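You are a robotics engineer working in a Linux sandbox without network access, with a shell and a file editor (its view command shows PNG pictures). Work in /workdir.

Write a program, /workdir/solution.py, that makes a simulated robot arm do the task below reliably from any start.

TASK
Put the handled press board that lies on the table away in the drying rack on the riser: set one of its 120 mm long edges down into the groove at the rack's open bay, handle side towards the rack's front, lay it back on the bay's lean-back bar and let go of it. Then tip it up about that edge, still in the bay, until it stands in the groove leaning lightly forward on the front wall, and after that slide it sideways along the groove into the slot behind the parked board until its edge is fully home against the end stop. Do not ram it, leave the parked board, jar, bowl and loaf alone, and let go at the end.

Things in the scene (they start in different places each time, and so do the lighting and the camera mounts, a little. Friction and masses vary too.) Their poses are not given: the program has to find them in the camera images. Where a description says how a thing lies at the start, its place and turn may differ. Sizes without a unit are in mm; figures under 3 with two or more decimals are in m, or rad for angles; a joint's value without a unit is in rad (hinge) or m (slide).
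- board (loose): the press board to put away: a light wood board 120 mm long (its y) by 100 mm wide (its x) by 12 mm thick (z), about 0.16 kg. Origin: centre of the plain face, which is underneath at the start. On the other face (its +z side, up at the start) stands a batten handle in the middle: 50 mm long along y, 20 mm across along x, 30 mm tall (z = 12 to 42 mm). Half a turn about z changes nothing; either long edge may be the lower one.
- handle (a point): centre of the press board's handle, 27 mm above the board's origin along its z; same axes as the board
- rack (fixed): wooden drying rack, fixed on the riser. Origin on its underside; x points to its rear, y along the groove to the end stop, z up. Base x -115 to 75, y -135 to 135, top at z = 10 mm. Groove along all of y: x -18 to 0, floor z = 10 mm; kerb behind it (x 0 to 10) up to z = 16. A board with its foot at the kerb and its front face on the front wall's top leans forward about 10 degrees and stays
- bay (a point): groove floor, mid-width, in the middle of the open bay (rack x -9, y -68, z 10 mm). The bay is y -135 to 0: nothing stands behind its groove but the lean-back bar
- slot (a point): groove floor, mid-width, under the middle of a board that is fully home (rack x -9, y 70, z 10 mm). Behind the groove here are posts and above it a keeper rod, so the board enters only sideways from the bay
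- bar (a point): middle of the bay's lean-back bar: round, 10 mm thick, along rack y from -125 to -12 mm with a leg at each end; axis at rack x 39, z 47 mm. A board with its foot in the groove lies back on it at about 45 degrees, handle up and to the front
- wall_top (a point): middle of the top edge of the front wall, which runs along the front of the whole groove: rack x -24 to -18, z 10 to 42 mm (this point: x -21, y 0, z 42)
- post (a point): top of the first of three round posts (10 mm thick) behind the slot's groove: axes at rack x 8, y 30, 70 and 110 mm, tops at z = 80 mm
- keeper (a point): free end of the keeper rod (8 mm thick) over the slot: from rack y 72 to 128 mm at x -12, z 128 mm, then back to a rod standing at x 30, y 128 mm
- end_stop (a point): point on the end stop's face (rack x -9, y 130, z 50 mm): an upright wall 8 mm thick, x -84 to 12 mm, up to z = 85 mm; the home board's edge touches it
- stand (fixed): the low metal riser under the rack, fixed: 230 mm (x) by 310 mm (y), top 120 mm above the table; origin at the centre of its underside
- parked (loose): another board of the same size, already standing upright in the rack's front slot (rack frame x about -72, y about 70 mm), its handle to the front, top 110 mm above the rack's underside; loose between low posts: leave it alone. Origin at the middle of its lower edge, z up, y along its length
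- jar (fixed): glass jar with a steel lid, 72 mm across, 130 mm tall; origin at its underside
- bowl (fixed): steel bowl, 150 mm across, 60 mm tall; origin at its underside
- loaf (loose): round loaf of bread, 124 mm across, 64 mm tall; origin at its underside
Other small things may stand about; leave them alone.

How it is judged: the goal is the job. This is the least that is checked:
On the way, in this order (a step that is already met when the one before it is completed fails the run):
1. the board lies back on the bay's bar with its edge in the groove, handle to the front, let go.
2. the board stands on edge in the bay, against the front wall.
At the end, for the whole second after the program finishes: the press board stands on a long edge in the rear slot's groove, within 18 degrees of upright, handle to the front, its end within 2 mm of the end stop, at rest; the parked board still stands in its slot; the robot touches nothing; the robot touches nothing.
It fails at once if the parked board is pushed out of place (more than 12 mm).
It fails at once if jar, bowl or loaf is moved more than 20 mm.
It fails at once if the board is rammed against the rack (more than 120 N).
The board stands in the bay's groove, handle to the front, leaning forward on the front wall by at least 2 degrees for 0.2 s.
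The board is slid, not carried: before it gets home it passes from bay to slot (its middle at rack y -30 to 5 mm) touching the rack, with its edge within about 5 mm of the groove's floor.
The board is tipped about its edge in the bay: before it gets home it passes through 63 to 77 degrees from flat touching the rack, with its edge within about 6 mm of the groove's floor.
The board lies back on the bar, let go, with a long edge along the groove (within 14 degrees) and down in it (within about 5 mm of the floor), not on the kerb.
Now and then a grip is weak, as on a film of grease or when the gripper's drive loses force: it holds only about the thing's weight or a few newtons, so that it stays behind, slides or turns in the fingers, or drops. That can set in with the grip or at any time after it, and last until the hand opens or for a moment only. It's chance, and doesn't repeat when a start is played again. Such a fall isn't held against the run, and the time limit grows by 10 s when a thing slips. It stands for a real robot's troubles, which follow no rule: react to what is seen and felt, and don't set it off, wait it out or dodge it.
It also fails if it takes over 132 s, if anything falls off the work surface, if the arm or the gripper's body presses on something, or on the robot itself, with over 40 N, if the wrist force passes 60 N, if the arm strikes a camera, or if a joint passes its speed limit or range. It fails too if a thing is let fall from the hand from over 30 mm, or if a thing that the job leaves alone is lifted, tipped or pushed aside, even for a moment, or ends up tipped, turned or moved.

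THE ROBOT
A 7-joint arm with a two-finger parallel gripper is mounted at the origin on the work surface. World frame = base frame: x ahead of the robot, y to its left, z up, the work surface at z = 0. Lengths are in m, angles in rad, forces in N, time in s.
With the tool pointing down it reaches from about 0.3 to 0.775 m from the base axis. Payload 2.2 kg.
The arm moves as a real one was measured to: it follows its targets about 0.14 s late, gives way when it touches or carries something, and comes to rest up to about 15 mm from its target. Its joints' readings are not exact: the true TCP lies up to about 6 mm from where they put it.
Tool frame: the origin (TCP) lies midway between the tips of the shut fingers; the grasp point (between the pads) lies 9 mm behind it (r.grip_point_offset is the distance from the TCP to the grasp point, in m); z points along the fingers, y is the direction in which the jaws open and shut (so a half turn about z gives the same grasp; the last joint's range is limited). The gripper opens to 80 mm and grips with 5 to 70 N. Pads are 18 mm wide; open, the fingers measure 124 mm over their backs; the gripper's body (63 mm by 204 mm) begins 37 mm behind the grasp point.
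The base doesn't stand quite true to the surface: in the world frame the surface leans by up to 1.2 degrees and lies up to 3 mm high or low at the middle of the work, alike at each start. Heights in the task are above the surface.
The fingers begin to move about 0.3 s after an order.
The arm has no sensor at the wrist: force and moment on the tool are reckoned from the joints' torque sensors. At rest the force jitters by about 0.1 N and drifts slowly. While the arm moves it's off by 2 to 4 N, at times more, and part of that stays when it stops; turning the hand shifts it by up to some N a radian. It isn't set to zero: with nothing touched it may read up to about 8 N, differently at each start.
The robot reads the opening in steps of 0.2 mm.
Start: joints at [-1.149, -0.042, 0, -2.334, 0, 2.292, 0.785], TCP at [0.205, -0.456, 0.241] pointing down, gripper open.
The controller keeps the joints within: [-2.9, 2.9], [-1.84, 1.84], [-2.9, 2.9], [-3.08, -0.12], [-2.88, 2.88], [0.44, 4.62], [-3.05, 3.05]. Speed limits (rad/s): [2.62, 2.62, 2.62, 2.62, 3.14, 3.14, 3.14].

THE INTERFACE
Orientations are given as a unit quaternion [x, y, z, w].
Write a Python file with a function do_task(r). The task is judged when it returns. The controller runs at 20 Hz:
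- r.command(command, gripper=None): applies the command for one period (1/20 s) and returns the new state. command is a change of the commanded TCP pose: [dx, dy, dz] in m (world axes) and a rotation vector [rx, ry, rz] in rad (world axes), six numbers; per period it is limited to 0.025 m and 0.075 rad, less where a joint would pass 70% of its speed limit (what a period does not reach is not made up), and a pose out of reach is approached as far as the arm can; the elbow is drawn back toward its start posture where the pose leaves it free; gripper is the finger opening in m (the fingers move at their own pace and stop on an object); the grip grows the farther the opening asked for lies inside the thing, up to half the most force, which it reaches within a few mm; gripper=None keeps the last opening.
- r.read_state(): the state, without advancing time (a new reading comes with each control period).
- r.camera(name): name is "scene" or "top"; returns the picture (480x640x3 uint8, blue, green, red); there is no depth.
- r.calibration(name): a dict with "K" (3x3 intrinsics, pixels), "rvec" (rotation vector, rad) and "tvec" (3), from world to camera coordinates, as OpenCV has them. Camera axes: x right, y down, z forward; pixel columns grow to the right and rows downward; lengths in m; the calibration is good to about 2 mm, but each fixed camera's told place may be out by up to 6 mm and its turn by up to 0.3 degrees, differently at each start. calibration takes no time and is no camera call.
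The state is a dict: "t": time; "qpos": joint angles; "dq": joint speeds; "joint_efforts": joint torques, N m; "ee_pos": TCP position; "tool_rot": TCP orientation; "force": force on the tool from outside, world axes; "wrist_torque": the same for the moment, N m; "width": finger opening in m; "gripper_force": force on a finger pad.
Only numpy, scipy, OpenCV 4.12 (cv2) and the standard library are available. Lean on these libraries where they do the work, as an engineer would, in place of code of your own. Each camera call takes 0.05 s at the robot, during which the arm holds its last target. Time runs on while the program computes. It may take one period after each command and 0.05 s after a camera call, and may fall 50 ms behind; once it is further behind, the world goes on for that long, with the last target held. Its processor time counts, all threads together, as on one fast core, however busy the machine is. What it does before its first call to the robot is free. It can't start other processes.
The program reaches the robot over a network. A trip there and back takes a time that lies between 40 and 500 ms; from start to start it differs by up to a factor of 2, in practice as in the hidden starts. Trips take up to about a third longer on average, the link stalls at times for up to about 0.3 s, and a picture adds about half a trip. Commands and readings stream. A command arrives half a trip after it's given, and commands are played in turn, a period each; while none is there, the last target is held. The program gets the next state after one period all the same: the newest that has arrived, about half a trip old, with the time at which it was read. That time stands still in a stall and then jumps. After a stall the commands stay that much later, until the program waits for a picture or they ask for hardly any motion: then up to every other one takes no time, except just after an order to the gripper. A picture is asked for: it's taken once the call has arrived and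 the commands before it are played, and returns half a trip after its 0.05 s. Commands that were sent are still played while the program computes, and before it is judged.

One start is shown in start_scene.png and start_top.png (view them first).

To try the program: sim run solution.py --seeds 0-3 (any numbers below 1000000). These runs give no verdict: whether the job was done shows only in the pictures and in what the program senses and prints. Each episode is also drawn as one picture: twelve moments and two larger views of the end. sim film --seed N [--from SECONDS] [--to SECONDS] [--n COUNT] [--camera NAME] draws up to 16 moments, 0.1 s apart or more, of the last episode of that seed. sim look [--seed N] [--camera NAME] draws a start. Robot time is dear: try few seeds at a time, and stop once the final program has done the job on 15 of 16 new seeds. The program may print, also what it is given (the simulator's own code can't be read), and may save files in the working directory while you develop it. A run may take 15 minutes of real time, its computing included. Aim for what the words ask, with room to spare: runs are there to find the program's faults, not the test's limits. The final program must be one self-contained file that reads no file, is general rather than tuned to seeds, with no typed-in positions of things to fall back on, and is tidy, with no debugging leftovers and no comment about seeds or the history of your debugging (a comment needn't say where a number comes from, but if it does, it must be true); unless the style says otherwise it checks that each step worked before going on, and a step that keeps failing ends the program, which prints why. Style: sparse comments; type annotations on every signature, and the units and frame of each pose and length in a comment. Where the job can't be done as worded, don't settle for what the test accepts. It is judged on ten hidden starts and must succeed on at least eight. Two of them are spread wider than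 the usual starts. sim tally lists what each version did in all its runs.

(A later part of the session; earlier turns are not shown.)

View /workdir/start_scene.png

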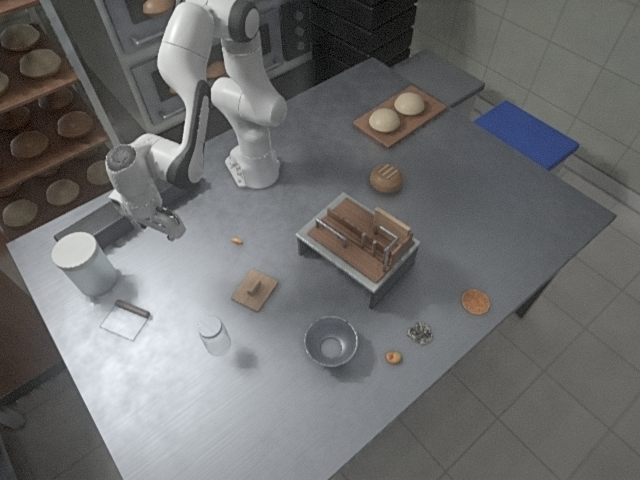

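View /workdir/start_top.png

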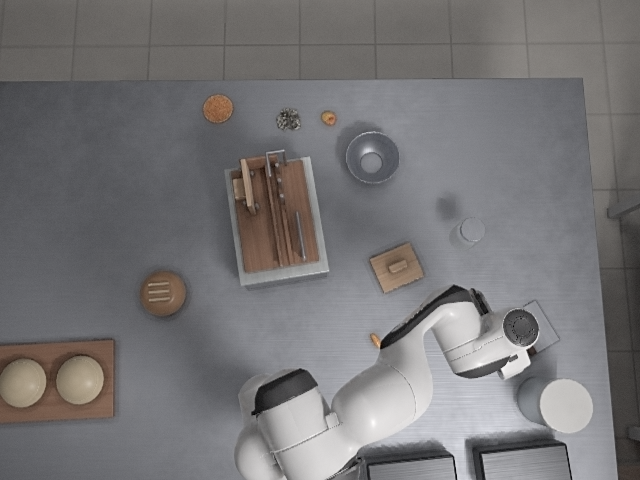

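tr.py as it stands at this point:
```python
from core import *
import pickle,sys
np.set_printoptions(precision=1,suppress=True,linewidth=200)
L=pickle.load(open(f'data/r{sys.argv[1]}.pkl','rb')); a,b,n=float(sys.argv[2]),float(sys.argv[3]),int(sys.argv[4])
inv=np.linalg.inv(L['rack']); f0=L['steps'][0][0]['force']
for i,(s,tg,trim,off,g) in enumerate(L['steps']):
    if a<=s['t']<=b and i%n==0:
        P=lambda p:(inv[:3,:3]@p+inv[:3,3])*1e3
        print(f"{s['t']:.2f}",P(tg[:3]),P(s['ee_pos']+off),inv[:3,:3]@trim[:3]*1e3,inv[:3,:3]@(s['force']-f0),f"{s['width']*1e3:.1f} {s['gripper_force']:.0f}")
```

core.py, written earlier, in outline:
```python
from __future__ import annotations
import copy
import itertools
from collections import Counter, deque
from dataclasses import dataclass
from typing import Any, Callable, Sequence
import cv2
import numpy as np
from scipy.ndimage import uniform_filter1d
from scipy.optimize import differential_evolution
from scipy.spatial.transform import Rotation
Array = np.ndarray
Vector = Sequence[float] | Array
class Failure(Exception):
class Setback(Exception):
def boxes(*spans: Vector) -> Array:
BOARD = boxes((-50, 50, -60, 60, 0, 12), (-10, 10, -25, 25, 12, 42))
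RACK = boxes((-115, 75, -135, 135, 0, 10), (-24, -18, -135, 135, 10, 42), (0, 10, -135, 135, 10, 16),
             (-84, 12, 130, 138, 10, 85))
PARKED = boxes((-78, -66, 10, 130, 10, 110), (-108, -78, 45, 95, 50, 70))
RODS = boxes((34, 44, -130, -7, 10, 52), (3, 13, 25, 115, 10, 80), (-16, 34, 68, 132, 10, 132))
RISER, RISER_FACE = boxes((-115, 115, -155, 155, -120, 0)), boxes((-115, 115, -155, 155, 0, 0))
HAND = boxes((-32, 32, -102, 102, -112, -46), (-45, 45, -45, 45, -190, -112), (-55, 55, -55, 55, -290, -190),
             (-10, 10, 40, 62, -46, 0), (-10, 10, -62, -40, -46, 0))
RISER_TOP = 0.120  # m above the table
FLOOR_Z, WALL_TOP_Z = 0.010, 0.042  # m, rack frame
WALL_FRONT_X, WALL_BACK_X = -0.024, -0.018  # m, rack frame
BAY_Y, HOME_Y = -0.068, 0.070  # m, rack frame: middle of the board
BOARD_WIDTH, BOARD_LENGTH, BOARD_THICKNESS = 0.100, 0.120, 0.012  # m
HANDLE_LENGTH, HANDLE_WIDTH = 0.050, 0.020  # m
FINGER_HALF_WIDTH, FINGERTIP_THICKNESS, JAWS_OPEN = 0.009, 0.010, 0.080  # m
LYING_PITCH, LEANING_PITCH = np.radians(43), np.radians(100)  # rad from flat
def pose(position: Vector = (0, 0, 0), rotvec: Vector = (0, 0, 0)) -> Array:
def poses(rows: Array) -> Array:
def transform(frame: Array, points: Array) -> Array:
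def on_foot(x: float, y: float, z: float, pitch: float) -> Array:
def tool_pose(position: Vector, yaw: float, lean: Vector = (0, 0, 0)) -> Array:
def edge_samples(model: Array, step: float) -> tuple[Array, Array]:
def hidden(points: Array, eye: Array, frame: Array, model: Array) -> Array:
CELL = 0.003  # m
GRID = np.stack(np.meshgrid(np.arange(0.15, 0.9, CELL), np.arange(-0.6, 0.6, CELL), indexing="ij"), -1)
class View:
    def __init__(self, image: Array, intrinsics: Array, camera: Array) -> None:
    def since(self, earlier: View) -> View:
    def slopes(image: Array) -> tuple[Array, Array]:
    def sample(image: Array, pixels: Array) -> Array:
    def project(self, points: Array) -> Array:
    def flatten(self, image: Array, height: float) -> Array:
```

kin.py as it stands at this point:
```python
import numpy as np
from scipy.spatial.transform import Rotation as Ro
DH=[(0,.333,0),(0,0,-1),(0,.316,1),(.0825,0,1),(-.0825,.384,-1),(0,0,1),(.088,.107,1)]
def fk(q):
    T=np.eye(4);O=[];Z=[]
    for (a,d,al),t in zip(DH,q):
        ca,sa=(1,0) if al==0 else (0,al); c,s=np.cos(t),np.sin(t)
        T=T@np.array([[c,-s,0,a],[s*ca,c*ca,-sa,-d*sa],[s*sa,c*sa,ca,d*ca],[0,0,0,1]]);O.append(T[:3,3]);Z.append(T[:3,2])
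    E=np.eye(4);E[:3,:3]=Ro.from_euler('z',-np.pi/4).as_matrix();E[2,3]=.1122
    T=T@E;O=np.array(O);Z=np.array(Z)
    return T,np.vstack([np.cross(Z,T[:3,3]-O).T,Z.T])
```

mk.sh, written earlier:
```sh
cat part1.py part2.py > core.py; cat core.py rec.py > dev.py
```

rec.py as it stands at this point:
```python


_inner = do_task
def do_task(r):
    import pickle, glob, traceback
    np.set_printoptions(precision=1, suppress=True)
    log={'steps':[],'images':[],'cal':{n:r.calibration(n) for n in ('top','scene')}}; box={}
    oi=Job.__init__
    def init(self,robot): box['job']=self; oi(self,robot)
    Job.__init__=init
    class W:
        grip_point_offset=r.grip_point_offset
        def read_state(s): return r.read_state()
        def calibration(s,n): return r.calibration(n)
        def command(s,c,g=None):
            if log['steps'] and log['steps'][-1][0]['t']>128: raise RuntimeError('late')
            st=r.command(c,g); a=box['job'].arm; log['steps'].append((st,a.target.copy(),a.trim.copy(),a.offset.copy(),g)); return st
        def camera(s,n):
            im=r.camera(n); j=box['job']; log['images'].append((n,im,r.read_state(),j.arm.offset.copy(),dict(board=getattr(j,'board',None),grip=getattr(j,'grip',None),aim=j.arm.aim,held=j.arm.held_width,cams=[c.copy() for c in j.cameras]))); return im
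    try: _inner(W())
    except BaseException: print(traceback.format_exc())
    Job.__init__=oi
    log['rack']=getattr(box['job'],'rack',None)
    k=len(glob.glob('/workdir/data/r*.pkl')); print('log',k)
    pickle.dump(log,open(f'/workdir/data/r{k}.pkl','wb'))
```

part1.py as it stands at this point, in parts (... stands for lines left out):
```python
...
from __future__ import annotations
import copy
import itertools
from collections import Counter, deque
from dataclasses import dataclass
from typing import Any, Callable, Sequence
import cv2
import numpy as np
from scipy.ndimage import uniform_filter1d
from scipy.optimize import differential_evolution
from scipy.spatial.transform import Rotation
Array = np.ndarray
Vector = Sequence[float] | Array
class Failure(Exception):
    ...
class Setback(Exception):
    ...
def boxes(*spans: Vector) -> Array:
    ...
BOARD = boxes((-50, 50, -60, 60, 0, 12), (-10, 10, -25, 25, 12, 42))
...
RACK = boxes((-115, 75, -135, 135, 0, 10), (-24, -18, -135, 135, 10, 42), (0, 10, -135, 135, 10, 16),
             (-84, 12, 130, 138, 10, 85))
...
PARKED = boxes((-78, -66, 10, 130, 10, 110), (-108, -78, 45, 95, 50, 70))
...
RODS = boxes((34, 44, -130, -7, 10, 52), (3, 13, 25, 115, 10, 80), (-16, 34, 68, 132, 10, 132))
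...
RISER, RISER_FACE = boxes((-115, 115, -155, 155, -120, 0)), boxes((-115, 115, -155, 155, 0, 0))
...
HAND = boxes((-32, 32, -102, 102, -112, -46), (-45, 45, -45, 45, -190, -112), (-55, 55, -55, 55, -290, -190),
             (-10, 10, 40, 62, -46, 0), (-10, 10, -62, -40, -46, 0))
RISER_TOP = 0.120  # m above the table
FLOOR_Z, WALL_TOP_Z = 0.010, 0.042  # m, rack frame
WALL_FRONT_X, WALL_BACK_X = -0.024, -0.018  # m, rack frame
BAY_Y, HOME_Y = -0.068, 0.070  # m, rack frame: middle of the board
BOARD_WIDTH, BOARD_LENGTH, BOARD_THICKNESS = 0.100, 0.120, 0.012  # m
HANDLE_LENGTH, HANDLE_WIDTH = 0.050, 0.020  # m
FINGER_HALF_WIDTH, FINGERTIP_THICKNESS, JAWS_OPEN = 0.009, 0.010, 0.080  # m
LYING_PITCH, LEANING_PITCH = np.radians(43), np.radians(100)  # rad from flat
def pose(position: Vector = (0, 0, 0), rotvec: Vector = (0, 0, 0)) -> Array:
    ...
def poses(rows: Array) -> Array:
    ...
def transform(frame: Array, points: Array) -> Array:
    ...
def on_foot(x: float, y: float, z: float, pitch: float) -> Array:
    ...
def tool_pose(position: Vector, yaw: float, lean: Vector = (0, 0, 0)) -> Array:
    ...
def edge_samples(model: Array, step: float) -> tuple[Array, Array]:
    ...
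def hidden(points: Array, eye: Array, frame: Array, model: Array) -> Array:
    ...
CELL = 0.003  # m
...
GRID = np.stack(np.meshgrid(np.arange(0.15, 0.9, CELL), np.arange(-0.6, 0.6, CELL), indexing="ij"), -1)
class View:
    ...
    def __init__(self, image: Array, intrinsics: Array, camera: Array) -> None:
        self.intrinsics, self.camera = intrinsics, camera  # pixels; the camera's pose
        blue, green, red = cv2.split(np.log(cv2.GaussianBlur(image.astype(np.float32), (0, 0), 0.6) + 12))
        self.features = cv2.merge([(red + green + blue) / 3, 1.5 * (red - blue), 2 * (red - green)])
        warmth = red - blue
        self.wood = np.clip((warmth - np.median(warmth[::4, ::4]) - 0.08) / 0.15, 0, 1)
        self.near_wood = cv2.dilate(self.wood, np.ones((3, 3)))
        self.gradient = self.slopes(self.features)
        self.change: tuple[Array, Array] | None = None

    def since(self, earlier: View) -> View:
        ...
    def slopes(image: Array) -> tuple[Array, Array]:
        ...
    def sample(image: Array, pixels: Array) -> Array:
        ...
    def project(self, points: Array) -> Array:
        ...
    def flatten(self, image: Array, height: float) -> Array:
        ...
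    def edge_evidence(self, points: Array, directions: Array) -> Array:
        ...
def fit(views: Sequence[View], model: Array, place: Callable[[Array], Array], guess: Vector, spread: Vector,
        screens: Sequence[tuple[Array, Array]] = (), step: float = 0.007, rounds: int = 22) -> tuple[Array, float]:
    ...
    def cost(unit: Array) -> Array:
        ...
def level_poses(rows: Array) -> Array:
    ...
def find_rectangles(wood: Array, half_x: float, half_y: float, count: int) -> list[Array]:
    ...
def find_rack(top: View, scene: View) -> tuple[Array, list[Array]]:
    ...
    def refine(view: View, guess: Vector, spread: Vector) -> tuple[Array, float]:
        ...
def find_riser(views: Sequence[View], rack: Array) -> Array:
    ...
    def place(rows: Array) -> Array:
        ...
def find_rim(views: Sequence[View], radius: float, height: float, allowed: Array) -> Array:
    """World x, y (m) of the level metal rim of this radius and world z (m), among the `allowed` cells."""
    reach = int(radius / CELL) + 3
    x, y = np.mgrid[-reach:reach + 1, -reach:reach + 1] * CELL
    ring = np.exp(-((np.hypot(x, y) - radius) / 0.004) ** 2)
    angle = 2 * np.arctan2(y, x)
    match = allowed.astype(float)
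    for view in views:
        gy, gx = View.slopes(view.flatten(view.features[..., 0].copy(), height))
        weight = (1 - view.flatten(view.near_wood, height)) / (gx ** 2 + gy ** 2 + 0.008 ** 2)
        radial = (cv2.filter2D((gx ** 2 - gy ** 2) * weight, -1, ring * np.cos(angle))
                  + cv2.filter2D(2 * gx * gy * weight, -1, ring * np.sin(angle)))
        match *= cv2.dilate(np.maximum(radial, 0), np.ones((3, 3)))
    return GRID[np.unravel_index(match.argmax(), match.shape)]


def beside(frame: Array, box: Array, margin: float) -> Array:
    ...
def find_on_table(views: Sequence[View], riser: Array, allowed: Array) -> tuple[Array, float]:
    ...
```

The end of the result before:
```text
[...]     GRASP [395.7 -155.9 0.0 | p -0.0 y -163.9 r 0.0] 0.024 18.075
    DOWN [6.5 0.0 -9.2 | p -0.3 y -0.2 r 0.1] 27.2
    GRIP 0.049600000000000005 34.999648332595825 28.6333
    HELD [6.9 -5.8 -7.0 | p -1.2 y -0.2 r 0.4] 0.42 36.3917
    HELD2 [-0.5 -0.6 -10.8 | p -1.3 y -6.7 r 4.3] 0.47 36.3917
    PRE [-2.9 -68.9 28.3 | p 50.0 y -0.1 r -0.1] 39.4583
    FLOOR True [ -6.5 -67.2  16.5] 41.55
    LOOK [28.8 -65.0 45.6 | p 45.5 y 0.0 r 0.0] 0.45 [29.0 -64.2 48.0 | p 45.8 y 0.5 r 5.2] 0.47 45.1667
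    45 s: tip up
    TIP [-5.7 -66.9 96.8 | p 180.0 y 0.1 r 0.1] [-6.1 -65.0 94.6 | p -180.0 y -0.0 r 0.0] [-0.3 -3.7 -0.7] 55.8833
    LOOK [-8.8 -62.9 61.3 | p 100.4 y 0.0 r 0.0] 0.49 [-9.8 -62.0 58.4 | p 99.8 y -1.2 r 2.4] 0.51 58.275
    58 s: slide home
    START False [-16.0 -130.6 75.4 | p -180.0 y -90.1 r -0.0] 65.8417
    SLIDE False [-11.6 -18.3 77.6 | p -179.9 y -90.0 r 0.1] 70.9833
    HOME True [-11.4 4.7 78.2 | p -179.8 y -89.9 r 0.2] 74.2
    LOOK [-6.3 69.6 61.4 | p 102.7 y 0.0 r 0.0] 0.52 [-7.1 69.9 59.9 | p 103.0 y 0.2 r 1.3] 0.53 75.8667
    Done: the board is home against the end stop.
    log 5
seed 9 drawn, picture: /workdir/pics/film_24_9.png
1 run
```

```bash
cd /workdir; python3 tr.py 5 23 28.7 4; echo; python3 tr.py 4 23 28.5 6; echo;  python3 tr.py 4 51 56 6; echo; python3 tr.py 4 66 71 5; cat > ov.py <<'E'
from core import *
import pickle,sys
def load(k):
    L=pickle.load(open(f'data/r{k}.pkl','rb')); I=L['images']; cams=I[-1][4]['cams']
    V=[[View(I[2*i+c][1],L['cal'][I[2*i+c][0]]['K'],cams[c]) for c in (0,1)] for i in range(len(I)//2)]
    return L,V
if __name__=='__main__':
    ims=[]
    for a in sys.argv[1:]:
        k,i=map(int,a.split(':')); L,V=load(k)
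        for c in (0,1):
            v=V[i][c]; u=v.project(transform(L['rack'],np.array([[0,-.05,.06]]))[0]).astype(int)-55
            cr=lambda im:cv2.resize(im[u[1]:u[1]+110,u[0]:u[0]+110],None,fx=4,fy=4,interpolation=cv2.INTER_CUBIC)
            ims+=[cr(L['images'][2*i+c][1]),cr(cv2.cvtColor((v.wood*255).astype(np.uint8),cv2.COLOR_GRAY2BGR))]
    cv2.imwrite('pics/a.png',np.vstack([np.hstack(ims[i:i+4]) for i in range(0,len(ims),4)]))
E
python3 ov.py 4:1 4:2 5:1 5:2; python3 - <<'E'
import pickle,numpy as np
L=pickle.load(open('/workdir/data/r5.pkl','rb'))
d=np.array([np.abs(s[0]['dq'])/[2.62,2.62,2.62,2.62,3.14,3.14,3.14] for s in L['steps']]); i=d.max(1).argmax(); print(L['steps'][i][0]['t'],d[i],L['steps'][i][0]['qpos'])
E
```

View /workdir/pics/a.png

```text
23.19 [ 364.1 -159.2  -84.5] [ 364.6 -160.9  -31.5] [  1.7   4.8 -25. ] [-2.2 -3.2  0.3] 80.1 0
23.39 [ 364.1 -159.2  -89.5] [ 364.6 -159.9  -37.5] [  1.6   5.  -25. ] [-3.5 -2.3 -0.2] 80.1 0
23.58 [ 364.1 -159.2  -91.9] [ 364.1 -158.8  -44.8] [  1.5   5.1 -25. ] [-1.8 -1.3  0.4] 80.1 0
23.78 [ 364.1 -159.2  -94.3] [ 364.  -158.2  -52.7] [  1.5   5.  -25. ] [-2.  -1.8 -0.1] 80.1 0
24.00 [ 364.1 -159.2  -96.7] [ 363.4 -157.5  -59.2] [  1.6   4.8 -25. ] [-0.7 -2.4  0.4] 80.1 0
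24.18 [ 364.1 -159.2  -99.1] [ 363.4 -157.   -61.6] [  1.7   4.4 -25. ] [-1.5 -2.3 -0.3] 80.1 0
24.38 [ 364.1 -159.2 -101.5] [ 363.6 -157.1  -63.6] [  1.8   4.  -25. ] [-1.3 -1.6  0.4] 80.1 0
24.58 [ 364.1 -159.2 -103.9] [ 363.6 -157.2  -65.9] [  1.9   3.7 -25. ] [-1.3 -1.   0.3] 80.1 0
24.79 [ 364.1 -159.2 -106.3] [ 363.7 -157.5  -68.3] [  2.    3.3 -25. ] [-2.  -1.1  1.7] 80.1 0
24.98 [ 364.1 -159.2 -108.7] [ 363.8 -157.8  -70.5] [  2.1   3.1 -25. ] [-2.3 -2.4  1. ] 80.1 0
25.17 [ 364.1 -159.2 -111.1] [ 363.9 -158.   -72.6] [  2.1   2.8 -25. ] [-3.  -2.4  0.6] 80.1 0
25.36 [ 364.1 -159.2 -113.5] [ 364.  -158.2  -74.8] [  2.2   2.6 -25. ] [-3.1 -2.4  0.9] 80.1 0
25.57 [ 364.1 -159.2 -115.9] [ 364.1 -158.4  -77.3] [  2.2   2.5 -25. ] [-1.8 -2.1  0.4] 80.1 0
25.77 [ 364.1 -159.2 -118.3] [ 364.  -158.6  -79.6] [  2.2   2.4 -25. ] [-1.6 -2.2  0.8] 80.1 0
25.99 [ 364.1 -159.2 -120.7] [ 364.1 -158.7  -82.1] [  2.2   2.3 -25. ] [-1.5 -2.6  0.4] 80.1 0
26.16 [ 364.1 -159.2 -123.1] [ 364.1 -158.7  -84. ] [  2.3   2.2 -25. ] [-2.2 -2.6  0.4] 80.1 0
26.36 [ 364.1 -159.2 -123.5] [ 364.1 -158.7  -86.3] [  2.3   2.1 -25. ] [-2.7 -2.4  0.9] 80.1 0
26.58 [ 364.1 -159.2 -123.5] [ 364.1 -158.7  -88.9] [  2.3   2.  -25. ] [-2.9 -1.9 -0. ] 80.1 0
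26.77 [ 364.1 -159.2 -123.5] [ 364.1 -158.6  -91.1] [  2.3   1.9 -25. ] [-3.1 -2.6  0.6] 80.1 0
27.00 [ 364.1 -159.2 -123.5] [ 363.9 -158.3  -92.3] [  2.3   1.8 -25. ] [-3.  -3.3  0.8] 80.1 0
27.20 [ 364.1 -159.2 -123.5] [ 364.  -158.2  -92.3] [  2.3   1.6 -25. ] [-3.2 -3.3  1. ] 80.1 0
27.36 [ 364.1 -159.2 -123.5] [ 364.  -158.1  -92.3] [  2.3   1.6 -25. ] [-3.  -3.5  1. ] 80.1 0
27.59 [ 364.1 -159.2 -123.5] [ 364.1 -158.1  -92.3] [  2.3   1.6 -25. ] [-3.2 -3.4  1.1] 80.1 0
27.77 [ 364.1 -159.2 -123.5] [ 364.1 -158.3  -92.4] [  2.3   1.6 -25. ] [-3.2 -2.7  0.8] 80.1 0
27.98 [ 364.1 -159.2 -123.5] [ 364.2 -158.5  -92.5] [  2.3   1.6 -25. ] [-3.  -3.   0.7] 80.1 0
28.17 [ 364.1 -159.2 -123.5] [ 364.3 -158.5  -92.5] [  2.3   1.6 -25. ] [-3.2 -2.9  0.7] 65.2 0
28.36 [ 364.1 -159.2 -123.5] [ 365.1 -158.4  -92.4] [  2.3   1.6 -25. ] [-3.5 -3.9  2.5] 49.6 35
28.60 [ 364.1 -159.2 -123.5] [ 365.1 -158.4  -92.4] [  2.3   1.6 -25. ] [-3.4 -3.5  2.7] 49.6 35

23.15 [432.4  -9.7   1.8] [432.4 -15.3   1.3] [1.9 1.6 7.4] [ 0.7 -3.1 -1.5] 80.1 0
23.45 [432.4  -9.7 -18.5] [432.1 -12.1   3.8] [1.9 2.7 8.4] [-0.2 -4.2 -1.3] 80.1 0
23.74 [432.4  -9.7 -39.5] [431.7  -9.6   6.2] [2.1 3.1 8.5] [ 1.3 -3.5 -1.5] 80.1 0
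24.02 [432.4  -9.7 -60.5] [430.4  -9.7   3.9] [2.4 3.  7.9] [ 1.  -2.5 -1.2] 80.1 0
24.36 [432.4  -9.7 -70.1] [428.9 -12.2 -18.5] [3.1 3.2 4.7] [ 0.8 -1.2  1.3] 80.1 0
24.65 [432.4  -9.7 -76.7] [428.8 -12.4 -38.3] [4.  3.9 4.7] [-0.7 -4.   1.5] 80.1 0
24.94 [432.4  -9.7 -83.3] [429.  -12.3 -55.5] [5.  4.6 4.7] [-0.2 -3.1  0.2] 80.1 0
25.26 [432.4  -9.7 -89.9] [429.9 -11.2 -67.1] [5.8 5.2 4.7] [ 0.2 -3.1 -0.5] 80.1 0
25.55 [432.4  -9.7 -91. ] [431.  -10.3 -72.1] [6.4 5.5 4.7] [ 0.4 -3.2  1.2] 80.1 0
25.86 [432.4  -9.7 -91. ] [432.   -9.7 -78.9] [6.6 5.6 4.7] [-0.3 -3.6  1.6] 80.1 0
26.16 [432.4  -9.7 -91. ] [432.8  -9.1 -84.8] [6.6 5.6 4.7] [ 0.7 -2.2  1.4] 80.1 0
26.43 [432.4  -9.7 -91. ] [433.5  -8.4 -85.2] [6.6 5.5 4.7] [ 1.1 -3.3  0.8] 80.1 0
26.75 [432.4  -9.7 -91. ] [433.9  -8.  -85. ] [6.6 5.5 4.7] [ 1.3 -3.4  0.1] 80.1 0
26.92 [432.4  -9.7 -91. ] [434.   -7.8 -84.9] [6.6 5.5 4.7] [ 1.6 -3.5 -0. ] 80.1 0
27.31 [432.4  -9.7 -91. ] [434.   -7.7 -84.9] [6.6 5.5 4.7] [ 1.3 -3.4 -0.2] 75.1 0
27.66 [432.4  -9.7 -91. ] [434.   -7.7 -84.9] [6.6 5.5 4.7] [ 1.2 -3.3 -0.2] 40.9 0
27.88 [432.4  -9.7 -91. ] [433.8  -7.5 -84.9] [6.6 5.5 4.7] [ 1.9 -4.2  0.1] 19.3 35
28.25 [432.4  -9.7 -91. ] [433.8  -7.5 -84.9] [6.5 5.4 4.5] [ 0.8 -4.   1.2] 19.1 35
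28.42 [430.4 -11.5 -79.7] [433.8  -7.5 -84.9] [6.2 4.8 2.8] [ 0.5 -4.3  1.8] 19.1 35

51.20 [ 16.  -68.   80.6] [ 16.2 -68.8  80.3] [-1.9  5.8  6. ] [10.6 -4.7 -0.6] 49.8 35
51.48 [ 15.1 -68.   78.3] [ 16.1 -68.1  80.7] [-1.9  5.9  6. ] [ 9.6 -4.8 -1.3] 49.8 35
51.77 [ 14.1 -68.   75.5] [ 16.1 -68.   80.8] [-1.9  5.9  6. ] [10.  -4.2 -1.2] 49.8 35
52.13 [ 13.  -68.   72.7] [ 15.9 -68.1  80.5] [-1.9  5.9  6. ] [10.6 -4.6 -1.7] 49.8 35
52.40 [ 12.  -68.   69.9] [ 14.9 -68.4  78.4] [-1.9  5.9  6. ] [11.1 -4.5 -2.3] 49.8 35
52.73 [ 10.9 -68.   67.1] [ 13.6 -68.1  75.2] [-1.8  6.   6. ] [11.  -3.2 -2.3] 49.8 35
53.02 [  9.9 -68.   64.3] [ 12.5 -67.7  72.7] [-1.7  6.   5.9] [10.1 -2.9 -1.1] 49.8 35
53.25 [  8.8 -68.   61.5] [ 11.7 -67.4  70.6] [-1.6  5.9  5.9] [ 9.9 -2.6  0.1] 49.8 35
53.59 [  7.8 -68.   58.6] [ 10.4 -67.   67.5] [-1.4  5.6  5.8] [ 9.8 -3.6 -0.5] 49.8 35
53.92 [  7.  -68.   56.6] [  9.2 -66.7  64.4] [-1.3  5.3  5.8] [11.1 -3.8 -0.1] 49.8 35
54.23 [  7.  -68.   56.6] [  8.6 -66.6  61.8] [-1.1  5.   5.7] [11.1 -3.6  1.1] 49.8 35
54.49 [  7.  -68.   56.6] [  8.5 -66.5  59.8] [-1.1  4.6  5.7] [10.  -4.1  1.5] 49.8 35
54.80 [  7.  -68.   56.6] [  8.4 -66.5  59. ] [-1.3  4.2  5.6] [ 9.9 -4.2  1.1] 49.8 35
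55.12 [  8.7 -67.6  56.5] [  8.4 -66.5  59.1] [-1.6  3.8  5. ] [ 9.9 -4.4  0.9] 49.8 35
55.35 [ 10.7 -67.1  56.4] [  8.4 -66.5  59.1] [-2.   3.4  4.3] [ 9.7 -4.4  0.7] 49.8 35
55.70 [ 12.7 -66.6  56.3] [  8.6 -64.4  58.7] [-2.4  2.8  3.7] [11.  -5.1  0.1] 49.8 35
55.95 [ 13.3 -66.4  56.3] [  9.4 -61.6  56.9] [-2.5  2.3  3.4] [10.9 -8.   3.5] 49.8 35

66.03 [ 19.9 -62.   91.3] [ 37.7 -59.8  78.9] [ 1.3 -0.9  8. ] [11.1 -3.  -3.3] 44.9 0
66.30 [ 14.2 -62.   92.6] [ 33.9 -59.7  82.6] [ 1.  -1.4  9.2] [11.3 -2.8 -2. ] 44.9 0
66.58 [  8.4 -62.   93.4] [ 28.2 -59.9  86.7] [ 0.7 -1.9 10. ] [10.9 -3.3 -2.8] 44.9 0
66.82 [  3.3 -62.   94. ] [ 22.6 -60.5  89.8] [ 0.4 -2.3 10.5] [11.2 -3.5 -2.4] 44.9 0
67.08 [  1.5 -62.   94.1] [ 16.  -61.8  93.3] [ 0.2 -2.5 10.5] [10.4 -3.2 -1.5] 44.9 0
67.34 [ -2.2 -62.   94.3] [  9.7 -63.4  96.4] [ 0.1 -2.4 10.1] [11.6 -3.8  0.1] 44.9 0
67.60 [ -5.8 -62.   94.5] [  4.6 -64.9  98.8] [ 0.  -2.   9.2] [10.7 -4.2 -0.7] 44.9 0
67.83 [ -6.1 -62.   94.6] [  3.2 -65.2  99.4] [-0.2 -1.3  8.1] [11.  -2.7 -0.8] 44.9 0
68.09 [ -6.1 -62.   94.6] [  0.6 -65.7 100.1] [-0.5 -0.5  6.8] [11.3 -4.2 -0.7] 44.9 0
68.34 [ -6.1 -62.   94.6] [ -2.3 -66.3 100.9] [-1.1  0.3  5.5] [11.7 -3.2 -1.1] 44.9 0
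68.57 [ -6.1 -62.   94.6] [ -2.9 -66.4 100.9] [-1.8  1.3  4.1] [12.2 -2.9 -0.7] 44.9 0
68.85 [ -6.1 -62.   94.6] [ -3.2 -66.1 100.4] [-2.5  2.3  2.7] [11.5 -4.1 -0.3] 44.9 0
69.07 [ -6.1 -62.   94.6] [ -4.1 -65.6  99.2] [-3.1  3.1  1.5] [11.4 -4.1 -0.2] 44.9 0
69.33 [ -6.1 -62.   94.6] [ -5.3 -64.8  97.6] [-3.4  3.9  0.6] [11.3 -4.7  0. ] 44.9 0
69.58 [ -6.1 -62.   94.6] [ -6.3 -63.9  96.1] [-3.5  4.4 -0. ] [10.8 -4.5 -1. ] 44.9 0
69.81 [  2.9 -62.   94.6] [ -6.4 -63.2  95.1] [-3.4  4.8 -0.3] [10.5 -4.5 -1. ] 44.9 0
70.08 [ 13.9 -62.   94.6] [ -6.4 -62.5  94.4] [-3.4  5.  -0.3] [10.2 -4.4 -0.5] 44.9 0
70.33 [ 13.6 -62.1 115.7] [ -6.1 -62.   94. ] [-3.3  5.  -0.3] [10.3 -4.2 -0.4] 44.9 0
70.60 [  2.7 -64.3 154.9] [  1.1 -59.3  93.5] [-3.3  4.9 -0.1] [ 8.1 -3.4  0.5] 44.9 0
70.85 [-22.7 -69.4 165. ] [  7.9 -57.   93.7] [-3.1  4.   0.2] [ 9.7 -4.9 -0.6] 44.9 0
21.125 [7.23213172e-01 7.76010166e-02 6.60813646e-01 6.50033957e-04
 1.53234105e-01 2.60194343e-01 1.83968464e-01] [ 0.52613665 -0.43195902 -1.02587953 -2.89536009  0.43610076  3.05264336
 -0.45259634]
```

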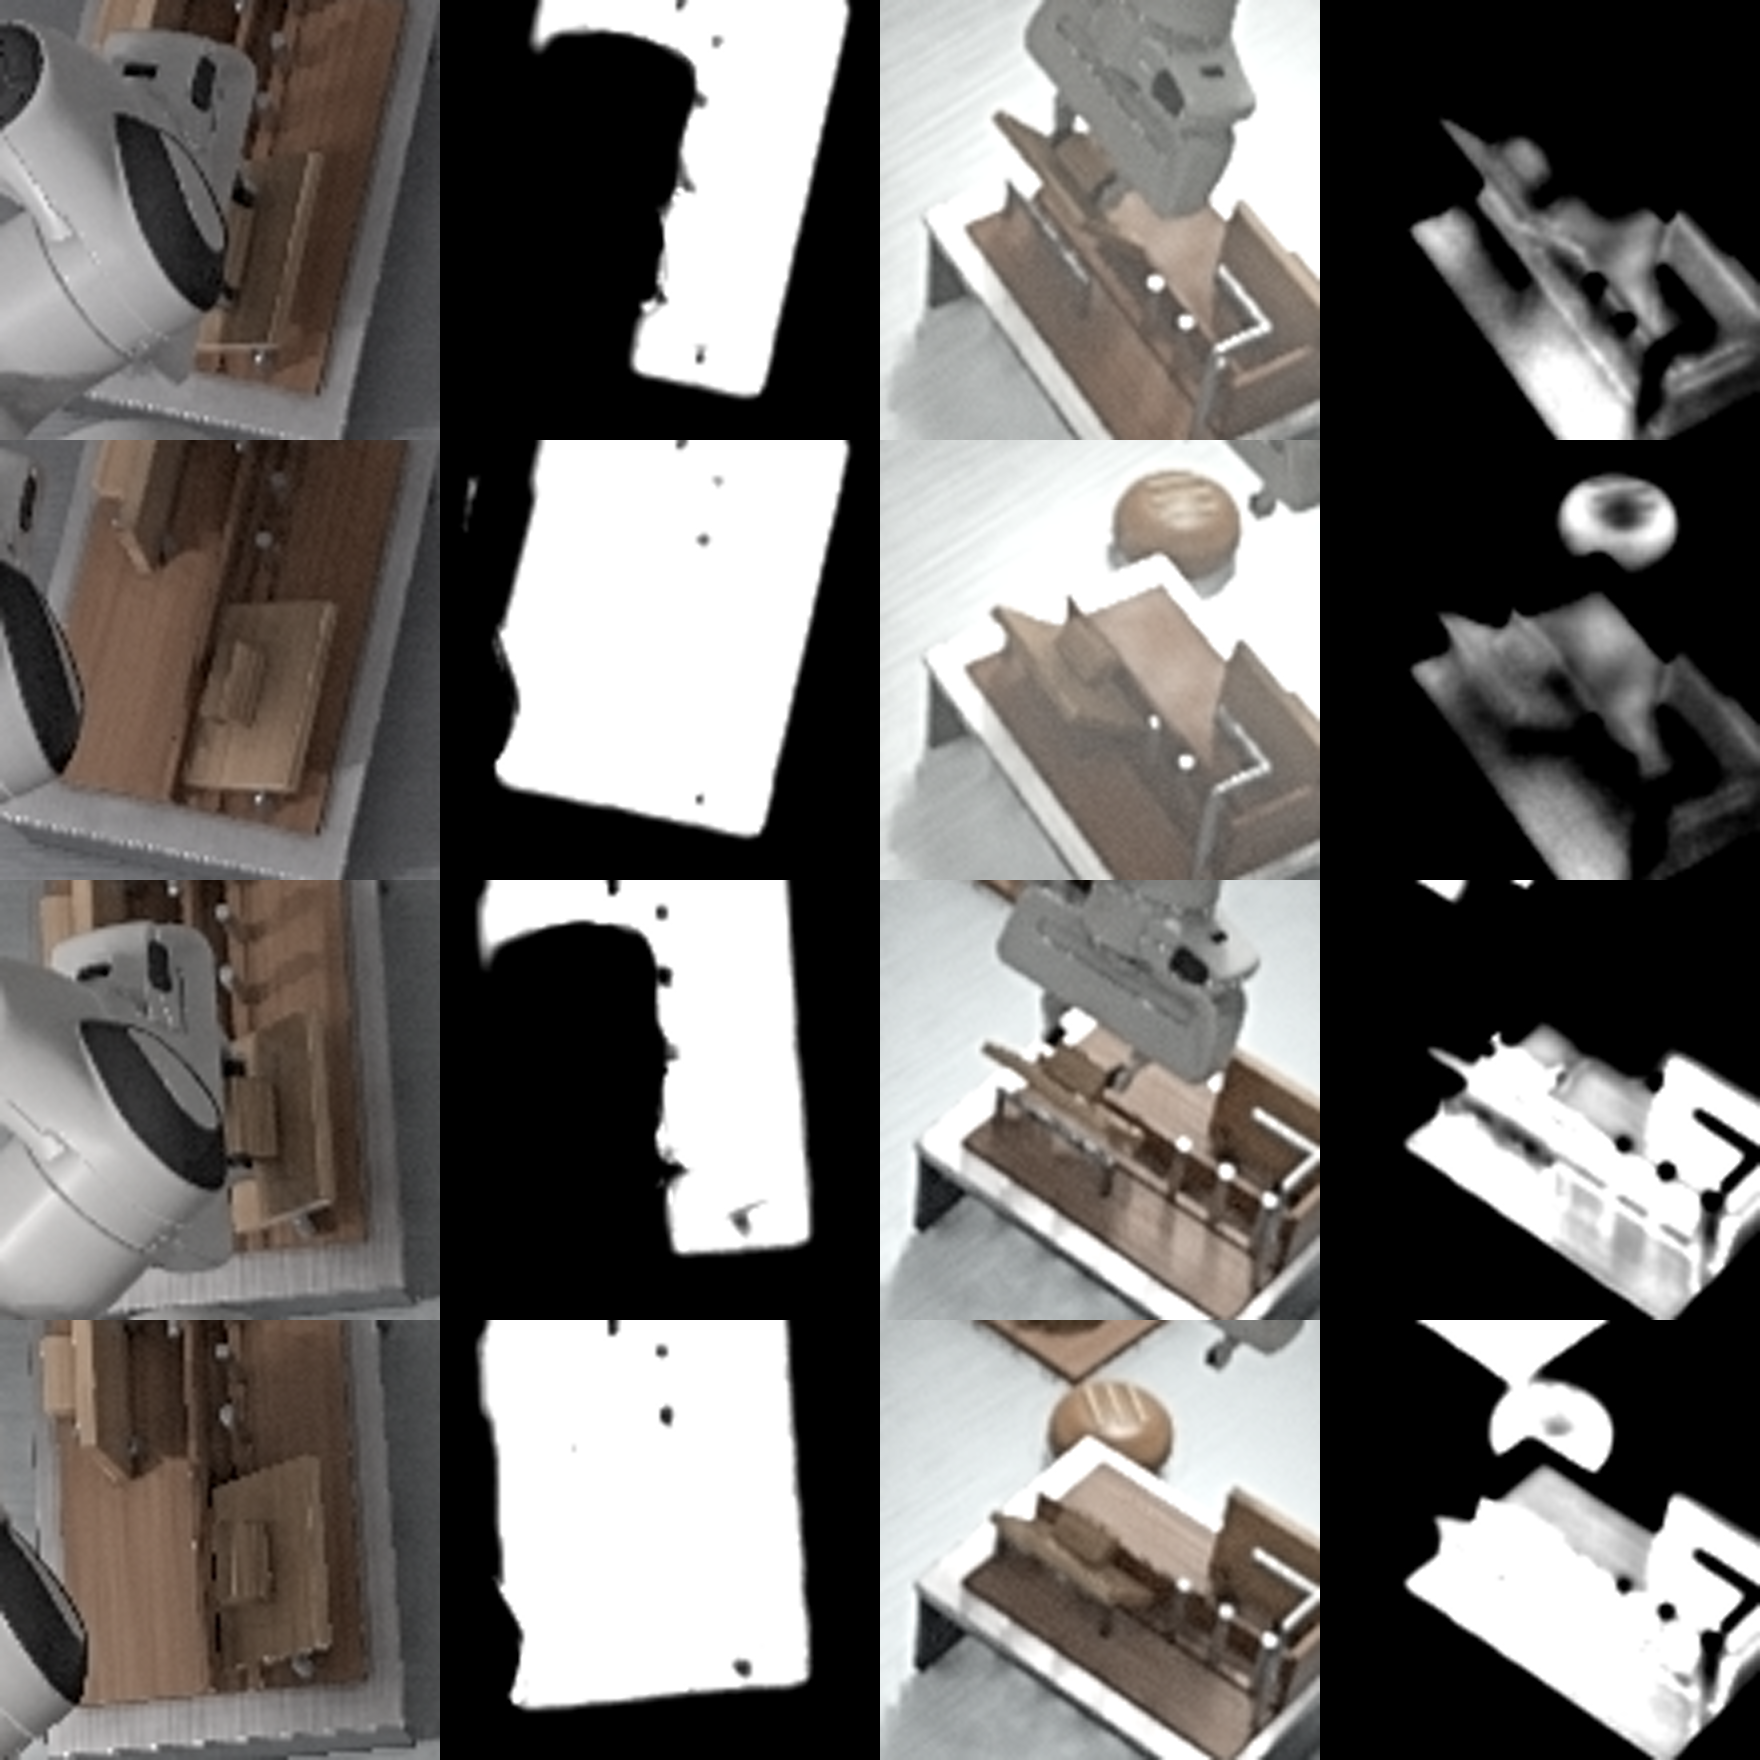

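```bash
cd /workdir; python3 - <<'E'
import pickle,numpy as np
from kin import *
np.set_printoptions(precision=2,suppress=True,linewidth=200)
L=pickle.load(open('/workdir/data/r5.pkl','rb'))
for s in L['steps'][::3]:
    if 18.5<s[0]['t']<23:
        q=s[0]['qpos']; T,J=fk(q); v=J@s[0]['dq']
        print(f"{s[0]['t']:.2f}",q,s[0]['dq'],np.linalg.pinv(J)@v,s[0]['ee_pos'],s[1])
for k in range(6):
    L=pickle.load(open(f'/workdir/data/r{k}.pkl','rb')); q=np.array([s[0]['qpos'] for s in L['steps']]); print(k,q.min(0),q.max(0))
E
cat > ev.py <<'E'
import core
from core import *
import pickle,sys
cv2.setNumThreads(1)
class R:
    def __init__(s,k): s.L=pickle.load(open(f'data/r{k}.pkl','rb')); s.i=0
    def read_state(s): return s.L['steps'][0][0]
    def command(s,*a): return s.read_state()
    def calibration(s,n): return s.L['cal'][n]
    def camera(s,n): s.i+=1; return s.L['images'][s.i-1][1]
def each(ks):
  for k in ks:
    r=R(k); j=Job(r); I=r.L['images']
    while r.i<len(I):
        e=I[r.i+1]; st=[s for s in r.L['steps'] if s[0]['t']>e[2]['t']+.1]
        last=[s for s in r.L['steps'] if s[0]['t']<=e[2]['t']][-1]
        j.arm.target=last[1]; s=st[0][0] if st else e[2]
        tool=pose(s['ee_pos']+e[3],Rotation.from_quat(s['tool_rot']).as_rotvec())
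        yield k,r.i//2,j,j.look(),tool,s,e[4]
if __name__=='__main__':
  for k,i,j,V,tool,s,meta in each(map(int,sys.argv[1:])):
    V=j.changes(V)
    if .045<s['width']<.055:
        g=min(BAY_GRIPS,key=lambda g:-(j.to_rack@tool@np.linalg.inv(g))[1,1]); ex=tool@np.linalg.inv(g)
        seen,m=j.fit_near(V,ex,(.012,.008,.009,.02,.12,.02)); print(k,i,'HELD',show(np.linalg.inv(ex)@seen),round(m,2), 'wrong:',[round(j.fit_near(V,ex@pose((0,0,.027),(0,a,0))@pose((0,0,-.027)),(.012,.008,.009,.02,.12,.02))[1],2) for a in (.4,.8)])
    else:
        F=[j.fit_in_groove(V,*g) for g in ((BAY_Y,LYING_PITCH),(BAY_Y,LEANING_PITCH),(0,LEANING_PITCH),(HOME_Y,LEANING_PITCH))]
        b,m=max(F,key=lambda f:f[1]); fr=j.fit_near(V,b,(0.014, 0.014, 0.014, 0.12, 0.15, 0.12))
        print(k,i,[round(f[1],2) for f in F],show(j.to_rack@b),round(fr[1],2),'rails',round(j.fit_widely(V,[j.rack@pose((.009,BAY_Y,.047),(0,-.16,0))])[1],2))
E
sed -i 's/self.near_wood = cv2.dilate(self.wood, np.ones((3, 3)))/self.near_wood = cv2.dilate(np.clip((warmth - 0.03) \/ 0.05, 0, 1), np.ones((3, 3)))/; s/        warmth = red - blue$/        warmth = red - blue - np.median((red - blue)[::4, ::4])/; s/np.clip((warmth - np.median(warmth\[::4, ::4\]) - 0.08)/np.clip((warmth - 0.08)/' part1.py; sed -i 's/weight = (1 - view.flatten(view.near_wood, height))/weight = (1 - view.flatten(cv2.dilate(view.wood, np.ones((3, 3))), height))/' part1.py; sh mk.sh; OMP_NUM_THREADS=1 python3 ev.py 1 2 3 4 5
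```

```text
18.60 [ 0.56 -0.06  0.01 -2.66  0.01  2.58 -0.37] [-0.   -0.04  0.03 -0.09 -0.    0.04  0.01] [ 0.01 -0.04  0.01 -0.09 -0.    0.04  0.01] [0.35 0.22 0.15] [ 0.35  0.22  0.25  0.   -0.01  1.65]
18.75 [ 0.56 -0.07  0.01 -2.67  0.01  2.58 -0.37] [-0.   -0.07 -0.   -0.01 -0.   -0.   -0.  ] [-0.   -0.07 -0.   -0.01 -0.   -0.   -0.  ] [0.35 0.22 0.15] [ 0.36  0.2   0.28  0.01 -0.04  1.57]
18.92 [ 0.56 -0.1   0.01 -2.67  0.01  2.56 -0.37] [-0.   -0.36  0.    0.03 -0.   -0.43 -0.  ] [-0.   -0.36 -0.    0.03 -0.   -0.43 -0.  ] [0.35 0.22 0.16] [ 0.36  0.16  0.29  0.03 -0.09  1.44]
19.09 [ 0.56 -0.19  0.01 -2.65  0.01  2.43 -0.36] [ 0.   -0.68 -0.    0.23 -0.   -0.88  0.09] [-0.01 -0.68  0.01  0.23  0.   -0.88  0.09] [0.35 0.22 0.19] [ 0.37  0.12  0.29  0.04 -0.14  1.3 ]
19.25 [ 0.55 -0.31  0.   -2.62  0.    2.31 -0.33] [-0.09 -0.75 -0.07  0.1  -0.07 -0.62  0.27] [-0.13 -0.75 -0.03  0.1  -0.05 -0.62  0.26] [0.35 0.22 0.24] [ 0.37  0.08  0.29  0.05 -0.19  1.15]
19.38 [ 0.53 -0.4  -0.01 -2.61 -0.01  2.25 -0.29] [-0.28 -0.62 -0.12 -0.08 -0.12 -0.23  0.34] [-0.3  -0.62 -0.11 -0.08 -0.11 -0.23  0.33] [0.35 0.2  0.28] [ 0.38  0.04  0.29  0.07 -0.24  1.01]
19.54 [ 0.46 -0.49 -0.04 -2.65 -0.03  2.25 -0.24] [-0.49 -0.45 -0.19 -0.37 -0.12  0.19  0.32] [-0.46 -0.45 -0.22 -0.37 -0.14  0.19  0.33] [0.36 0.16 0.29] [ 0.38  0.01  0.29  0.08 -0.29  0.87]
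19.70 [ 0.38 -0.55 -0.07 -2.72 -0.05  2.31 -0.19] [-0.55 -0.35 -0.22 -0.43 -0.07  0.39  0.26] [-0.5  -0.36 -0.27 -0.43 -0.1   0.39  0.29] [0.37 0.12 0.29] [ 0.39 -0.03  0.29  0.1  -0.34  0.73]
19.83 [ 0.31 -0.59 -0.1  -2.77 -0.05  2.36 -0.16] [-0.54 -0.31 -0.25 -0.36 -0.02  0.4   0.21] [-0.5  -0.31 -0.29 -0.35 -0.05  0.4   0.24] [0.37 0.08 0.29] [ 0.39 -0.07  0.29  0.11 -0.39  0.58]
19.98 [ 0.23 -0.63 -0.14 -2.82 -0.05  2.42 -0.13] [-0.52 -0.23 -0.31 -0.26 -0.    0.39  0.16] [-0.5  -0.23 -0.33 -0.26 -0.02  0.39  0.17] [0.37 0.04 0.29] [ 0.39 -0.11  0.28  0.13 -0.44  0.44]
20.14 [ 0.15 -0.66 -0.2  -2.85 -0.05  2.48 -0.11] [-0.46 -0.1  -0.4  -0.16  0.    0.4   0.12] [-0.48 -0.1  -0.38 -0.16  0.02  0.4   0.1 ] [ 0.38 -0.    0.29] [ 0.4  -0.14  0.27  0.14 -0.48  0.34]
20.27 [ 0.1  -0.67 -0.25 -2.87 -0.05  2.53 -0.1 ] [-0.37  0.   -0.46 -0.07  0.1   0.39  0.06] [-0.39  0.01 -0.44 -0.07  0.12  0.39  0.05] [ 0.38 -0.03  0.29] [ 0.4  -0.15  0.23  0.14 -0.5   0.29]
20.43 [ 0.05 -0.67 -0.34 -2.87 -0.01  2.59 -0.1 ] [-0.22 -0.   -0.54  0.    0.31  0.32 -0.  ] [-0.22 -0.   -0.54  0.    0.3   0.32  0.  ] [ 0.38 -0.08  0.29] [ 0.4  -0.15  0.17  0.14 -0.5   0.28]
20.59 [ 0.02 -0.66 -0.42 -2.87  0.05  2.64 -0.1 ] [-0.03  0.12 -0.58 -0.    0.44  0.4  -0.08] [-0.01  0.11 -0.6  -0.    0.41  0.4  -0.06] [ 0.38 -0.11  0.29] [ 0.4  -0.15  0.12  0.14 -0.5   0.28]
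20.74 [ 0.03 -0.62 -0.51 -2.87  0.13  2.72 -0.14] [ 0.22  0.41 -0.67 -0.04  0.67  0.64 -0.53] [ 0.33  0.37 -0.82 -0.05  0.47  0.65 -0.39] [ 0.38 -0.14  0.28] [ 0.4  -0.15  0.08  0.14 -0.5   0.28]
20.86 [ 0.1  -0.56 -0.61 -2.88  0.22  2.81 -0.23] [ 0.94  0.59 -1.12 -0.11  0.97  0.94 -0.93] [ 1.04  0.55 -1.26 -0.12  0.76  0.95 -0.79] [ 0.38 -0.16  0.26] [ 0.4  -0.15  0.06  0.14 -0.5   0.28]
21.02 [ 0.34 -0.47 -0.86 -2.9   0.37  2.97 -0.38] [ 1.81  0.47 -1.67 -0.    0.76  0.87 -0.8 ] [ 1.81  0.47 -1.66 -0.    0.77  0.87 -0.81] [ 0.38 -0.16  0.21] [ 0.4  -0.15  0.06  0.14 -0.5   0.28]
21.18 [ 0.64 -0.42 -1.13 -2.89  0.46  3.1  -0.48] [ 1.87  0.05 -1.76  0.02  0.32  0.78 -0.48] [ 1.87  0.05 -1.75  0.02  0.35  0.78 -0.5 ] [ 0.39 -0.16  0.17] [ 0.4  -0.15  0.06  0.14 -0.5   0.28]
21.34 [ 0.91 -0.43 -1.39 -2.88  0.48  3.21 -0.54] [ 1.53 -0.04 -1.54  0.1   0.01  0.56 -0.24] [ 1.53 -0.04 -1.54  0.1   0.02  0.56 -0.24] [ 0.39 -0.16  0.14] [ 0.4  -0.15  0.06  0.14 -0.5   0.28]
21.49 [ 1.08 -0.44 -1.57 -2.87  0.48  3.26 -0.56] [ 0.69 -0.1  -0.68  0.06 -0.    0.2  -0.08] [ 0.68 -0.1  -0.68  0.06 -0.    0.2  -0.08] [ 0.39 -0.16  0.13] [ 0.4  -0.15  0.06  0.14 -0.5   0.28]
21.62 [ 1.13 -0.45 -1.61 -2.87  0.48  3.27 -0.57] [ 0.13 -0.04 -0.15  0.02  0.    0.02 -0.02] [ 0.13 -0.04 -0.15  0.02 -0.    0.02 -0.02] [ 0.39 -0.16  0.12] [ 0.4  -0.15  0.06  0.14 -0.5   0.28]
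21.77 [ 1.13 -0.45 -1.62 -2.86  0.48  3.28 -0.57] [ 0.   -0.   -0.02  0.01 -0.   -0.   -0.  ] [ 0.   -0.   -0.02  0.01 -0.   -0.   -0.  ] [ 0.39 -0.16  0.12] [ 0.4  -0.15  0.06  0.14 -0.5   0.28]
21.95 [ 1.13 -0.45 -1.62 -2.86  0.48  3.28 -0.57] [ 0.  0.  0.  0. -0.  0.  0.] [ 0.  0.  0.  0. -0.  0. -0.] [ 0.39 -0.16  0.12] [ 0.4  -0.15  0.06  0.14 -0.5   0.28]
22.09 [ 1.14 -0.45 -1.63 -2.86  0.48  3.28 -0.57] [ 0.12 -0.01 -0.14  0.02  0.    0.03 -0.01] [ 0.12 -0.01 -0.14  0.02  0.    0.03 -0.01] [ 0.39 -0.16  0.12] [ 0.4  -0.15  0.06  0.14 -0.5   0.28]
22.23 [ 1.16 -0.45 -1.66 -2.86  0.48  3.29 -0.57] [ 0.29 -0.06 -0.29  0.04 -0.    0.11 -0.03] [ 0.29 -0.06 -0.29  0.04  0.    0.11 -0.03] [ 0.39 -0.16  0.12] [ 0.4  -0.15  0.06  0.14 -0.5   0.28]
22.36 [ 1.21 -0.47 -1.7  -2.85  0.48  3.3  -0.58] [ 0.37 -0.11 -0.36  0.05  0.    0.14 -0.05] [ 0.37 -0.11 -0.36  0.05 -0.    0.14 -0.05] [ 0.39 -0.16  0.11] [ 0.4  -0.15  0.06  0.14 -0.5   0.28]
22.54 [ 1.27 -0.49 -1.77 -2.84  0.48  3.33 -0.59] [ 0.35 -0.14 -0.35  0.06 -0.01  0.14 -0.06] [ 0.35 -0.14 -0.35  0.06 -0.01  0.14 -0.06] [ 0.39 -0.16  0.1 ] [ 0.4  -0.15  0.06  0.14 -0.5   0.28]
22.69 [ 1.32 -0.51 -1.81 -2.83  0.48  3.34 -0.59] [ 0.19 -0.11 -0.19  0.05 -0.01  0.05 -0.02] [ 0.19 -0.11 -0.19  0.05 -0.    0.05 -0.03] [ 0.39 -0.16  0.1 ] [ 0.4  -0.15  0.06  0.14 -0.5   0.28]
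22.80 [ 1.33 -0.52 -1.83 -2.83  0.48  3.35 -0.59] [ 0.08 -0.05 -0.08  0.04 -0.01  0.   -0.  ] [ 0.08 -0.05 -0.07  0.04 -0.    0.01 -0.01] [ 0.39 -0.16  0.1 ] [ 0.4  -0.15  0.05  0.14 -0.5   0.28]
22.97 [ 1.34 -0.52 -1.83 -2.82  0.48  3.35 -0.59] [ 0.04 -0.   -0.02  0.03 -0.01  0.   -0.  ] [ 0.04 -0.   -0.02  0.03 -0.    0.   -0.  ] [ 0.4  -0.16  0.1 ] [ 0.4  -0.15  0.04  0.14 -0.5   0.28]
0 [-1.15 -0.6  -0.44 -2.77 -0.48  1.67  0.79] [ 0.37  0.51  0.7  -2.18  0.61  2.66  2.96]
1 [-1.35 -0.63 -0.4  -2.7  -0.46  2.04 -1.62] [ 0.15  0.56  0.38 -2.11  1.55  2.81  1.59]
2 [-1.34 -1.07 -0.76 -2.92 -0.45  1.84 -1.51] [ 0.65  0.55  0.47 -2.21  1.27  2.74  1.3 ]
3 [-1.34 -0.79 -0.6  -2.86 -0.45  2.   -1.54] [ 0.23  0.58  0.59 -2.15  1.05  2.66  1.25]
4 [-1.34 -0.78 -0.32 -2.79 -0.42  2.   -1.49] [ 0.37  0.6   0.5  -2.11  0.89  2.71  1.39]
5 [-1.34 -1.02 -2.12 -2.9  -0.42  1.87 -1.26] [ 1.59  0.16  0.44 -2.19  0.65  3.53  1.35]
1 1 [0.14, 0.17, 0.2, 0.2] [-3.7 62.7 60.7 | p 94.2 y 0.0 r 0.0] 0.2 rails 0.15
1 2 [0.14, 0.15, 0.2, 0.21] [-6.7 62.7 60.0 | p 90.1 y 0.0 r 0.0] 0.2 rails 0.15
1 3 HELD [0.7 -5.4 3.8 | p -2.8 y -0.3 r -1.1] 0.56 wrong: [0.49, 0.47]
1 4 [0.53, 0.31, 0.28, 0.25] [27.7 -60.8 43.6 | p 42.1 y 0.0 r 0.0] 0.56 rails 0.49
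1 5 [0.28, 0.55, 0.33, 0.27] [-9.4 -60.3 61.3 | p 99.8 y 0.0 r 0.0] 0.6 rails 0.34
1 6 [0.17, 0.29, 0.39, 0.52] [-9.1 71.4 61.4 | p 100.7 y 0.0 r 0.0] 0.55 rails 0.22
2 1 HELD [6.2 -3.5 -1.8 | p -1.4 y -1.0 r 0.9] 0.51 wrong: [0.42, 0.39]
2 2 [0.5, 0.22, 0.26, 0.29] [28.8 -59.7 44.2 | p 43.1 y 0.0 r 0.0] 0.52 rails 0.45
2 3 [0.26, 0.55, 0.27, 0.32] [-7.9 -57.9 61.3 | p 100.2 y 0.0 r 0.0] 0.55 rails 0.31
2 4 [0.18, 0.21, 0.27, 0.49] [-8.7 72.8 61.4 | p 101.1 y 0.0 r 0.0] 0.51 rails 0.19
3 1 HELD [2.4 -7.5 3.9 | p -3.5 y -0.9 r 1.1] 0.57 wrong: [0.52, 0.5]
3 2 [0.56, 0.29, 0.31, 0.28] [28.2 -59.1 46.0 | p 46.1 y 0.0 r 0.0] 0.57 rails 0.47
3 3 [0.25, 0.54, 0.29, 0.38] [-9.6 -58.7 61.3 | p 99.4 y 0.0 r 0.0] 0.57 rails 0.31
3 4 [0.28, 0.32, 0.33, 0.48] [-8.3 70.5 61.4 | p 101.3 y 0.0 r 0.0] 0.5 rails 0.28
4 1 HELD [2.9 -1.2 2.0 | p 1.0 y -1.1 r 1.1] 0.46 wrong: [0.42, 0.37]
4 2 [0.45, 0.23, 0.23, 0.24] [29.3 -62.2 44.6 | p 43.8 y 0.0 r 0.0] 0.46 rails 0.39
4 3 [0.21, 0.47, 0.23, 0.26] [-8.3 -60.5 61.4 | p 101.1 y -0.0 r 0.0] 0.49 rails 0.24
4 4 [0.17, 0.19, 0.23, 0.46] [-7.6 70.9 61.4 | p 101.1 y 0.0 r 0.0] 0.48 rails 0.19
5 1 HELD [0.3 -2.6 -8.9 | p -3.3 y -1.1 r 1.1] 0.48 wrong: [0.44, 0.4]
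5 2 [0.48, 0.23, 0.24, 0.24] [28.9 -65.0 45.6 | p 45.3 y 0.0 r 0.0] 0.49 rails 0.44
5 3 [0.27, 0.51, 0.32, 0.27] [-8.7 -62.9 61.4 | p 100.5 y 0.0 r 0.0] 0.52 rails 0.35
5 4 [0.25, 0.22, 0.33, 0.52] [-8.3 69.5 61.4 | p 100.9 y 0.0 r 0.0] 0.53 rails 0.23
```

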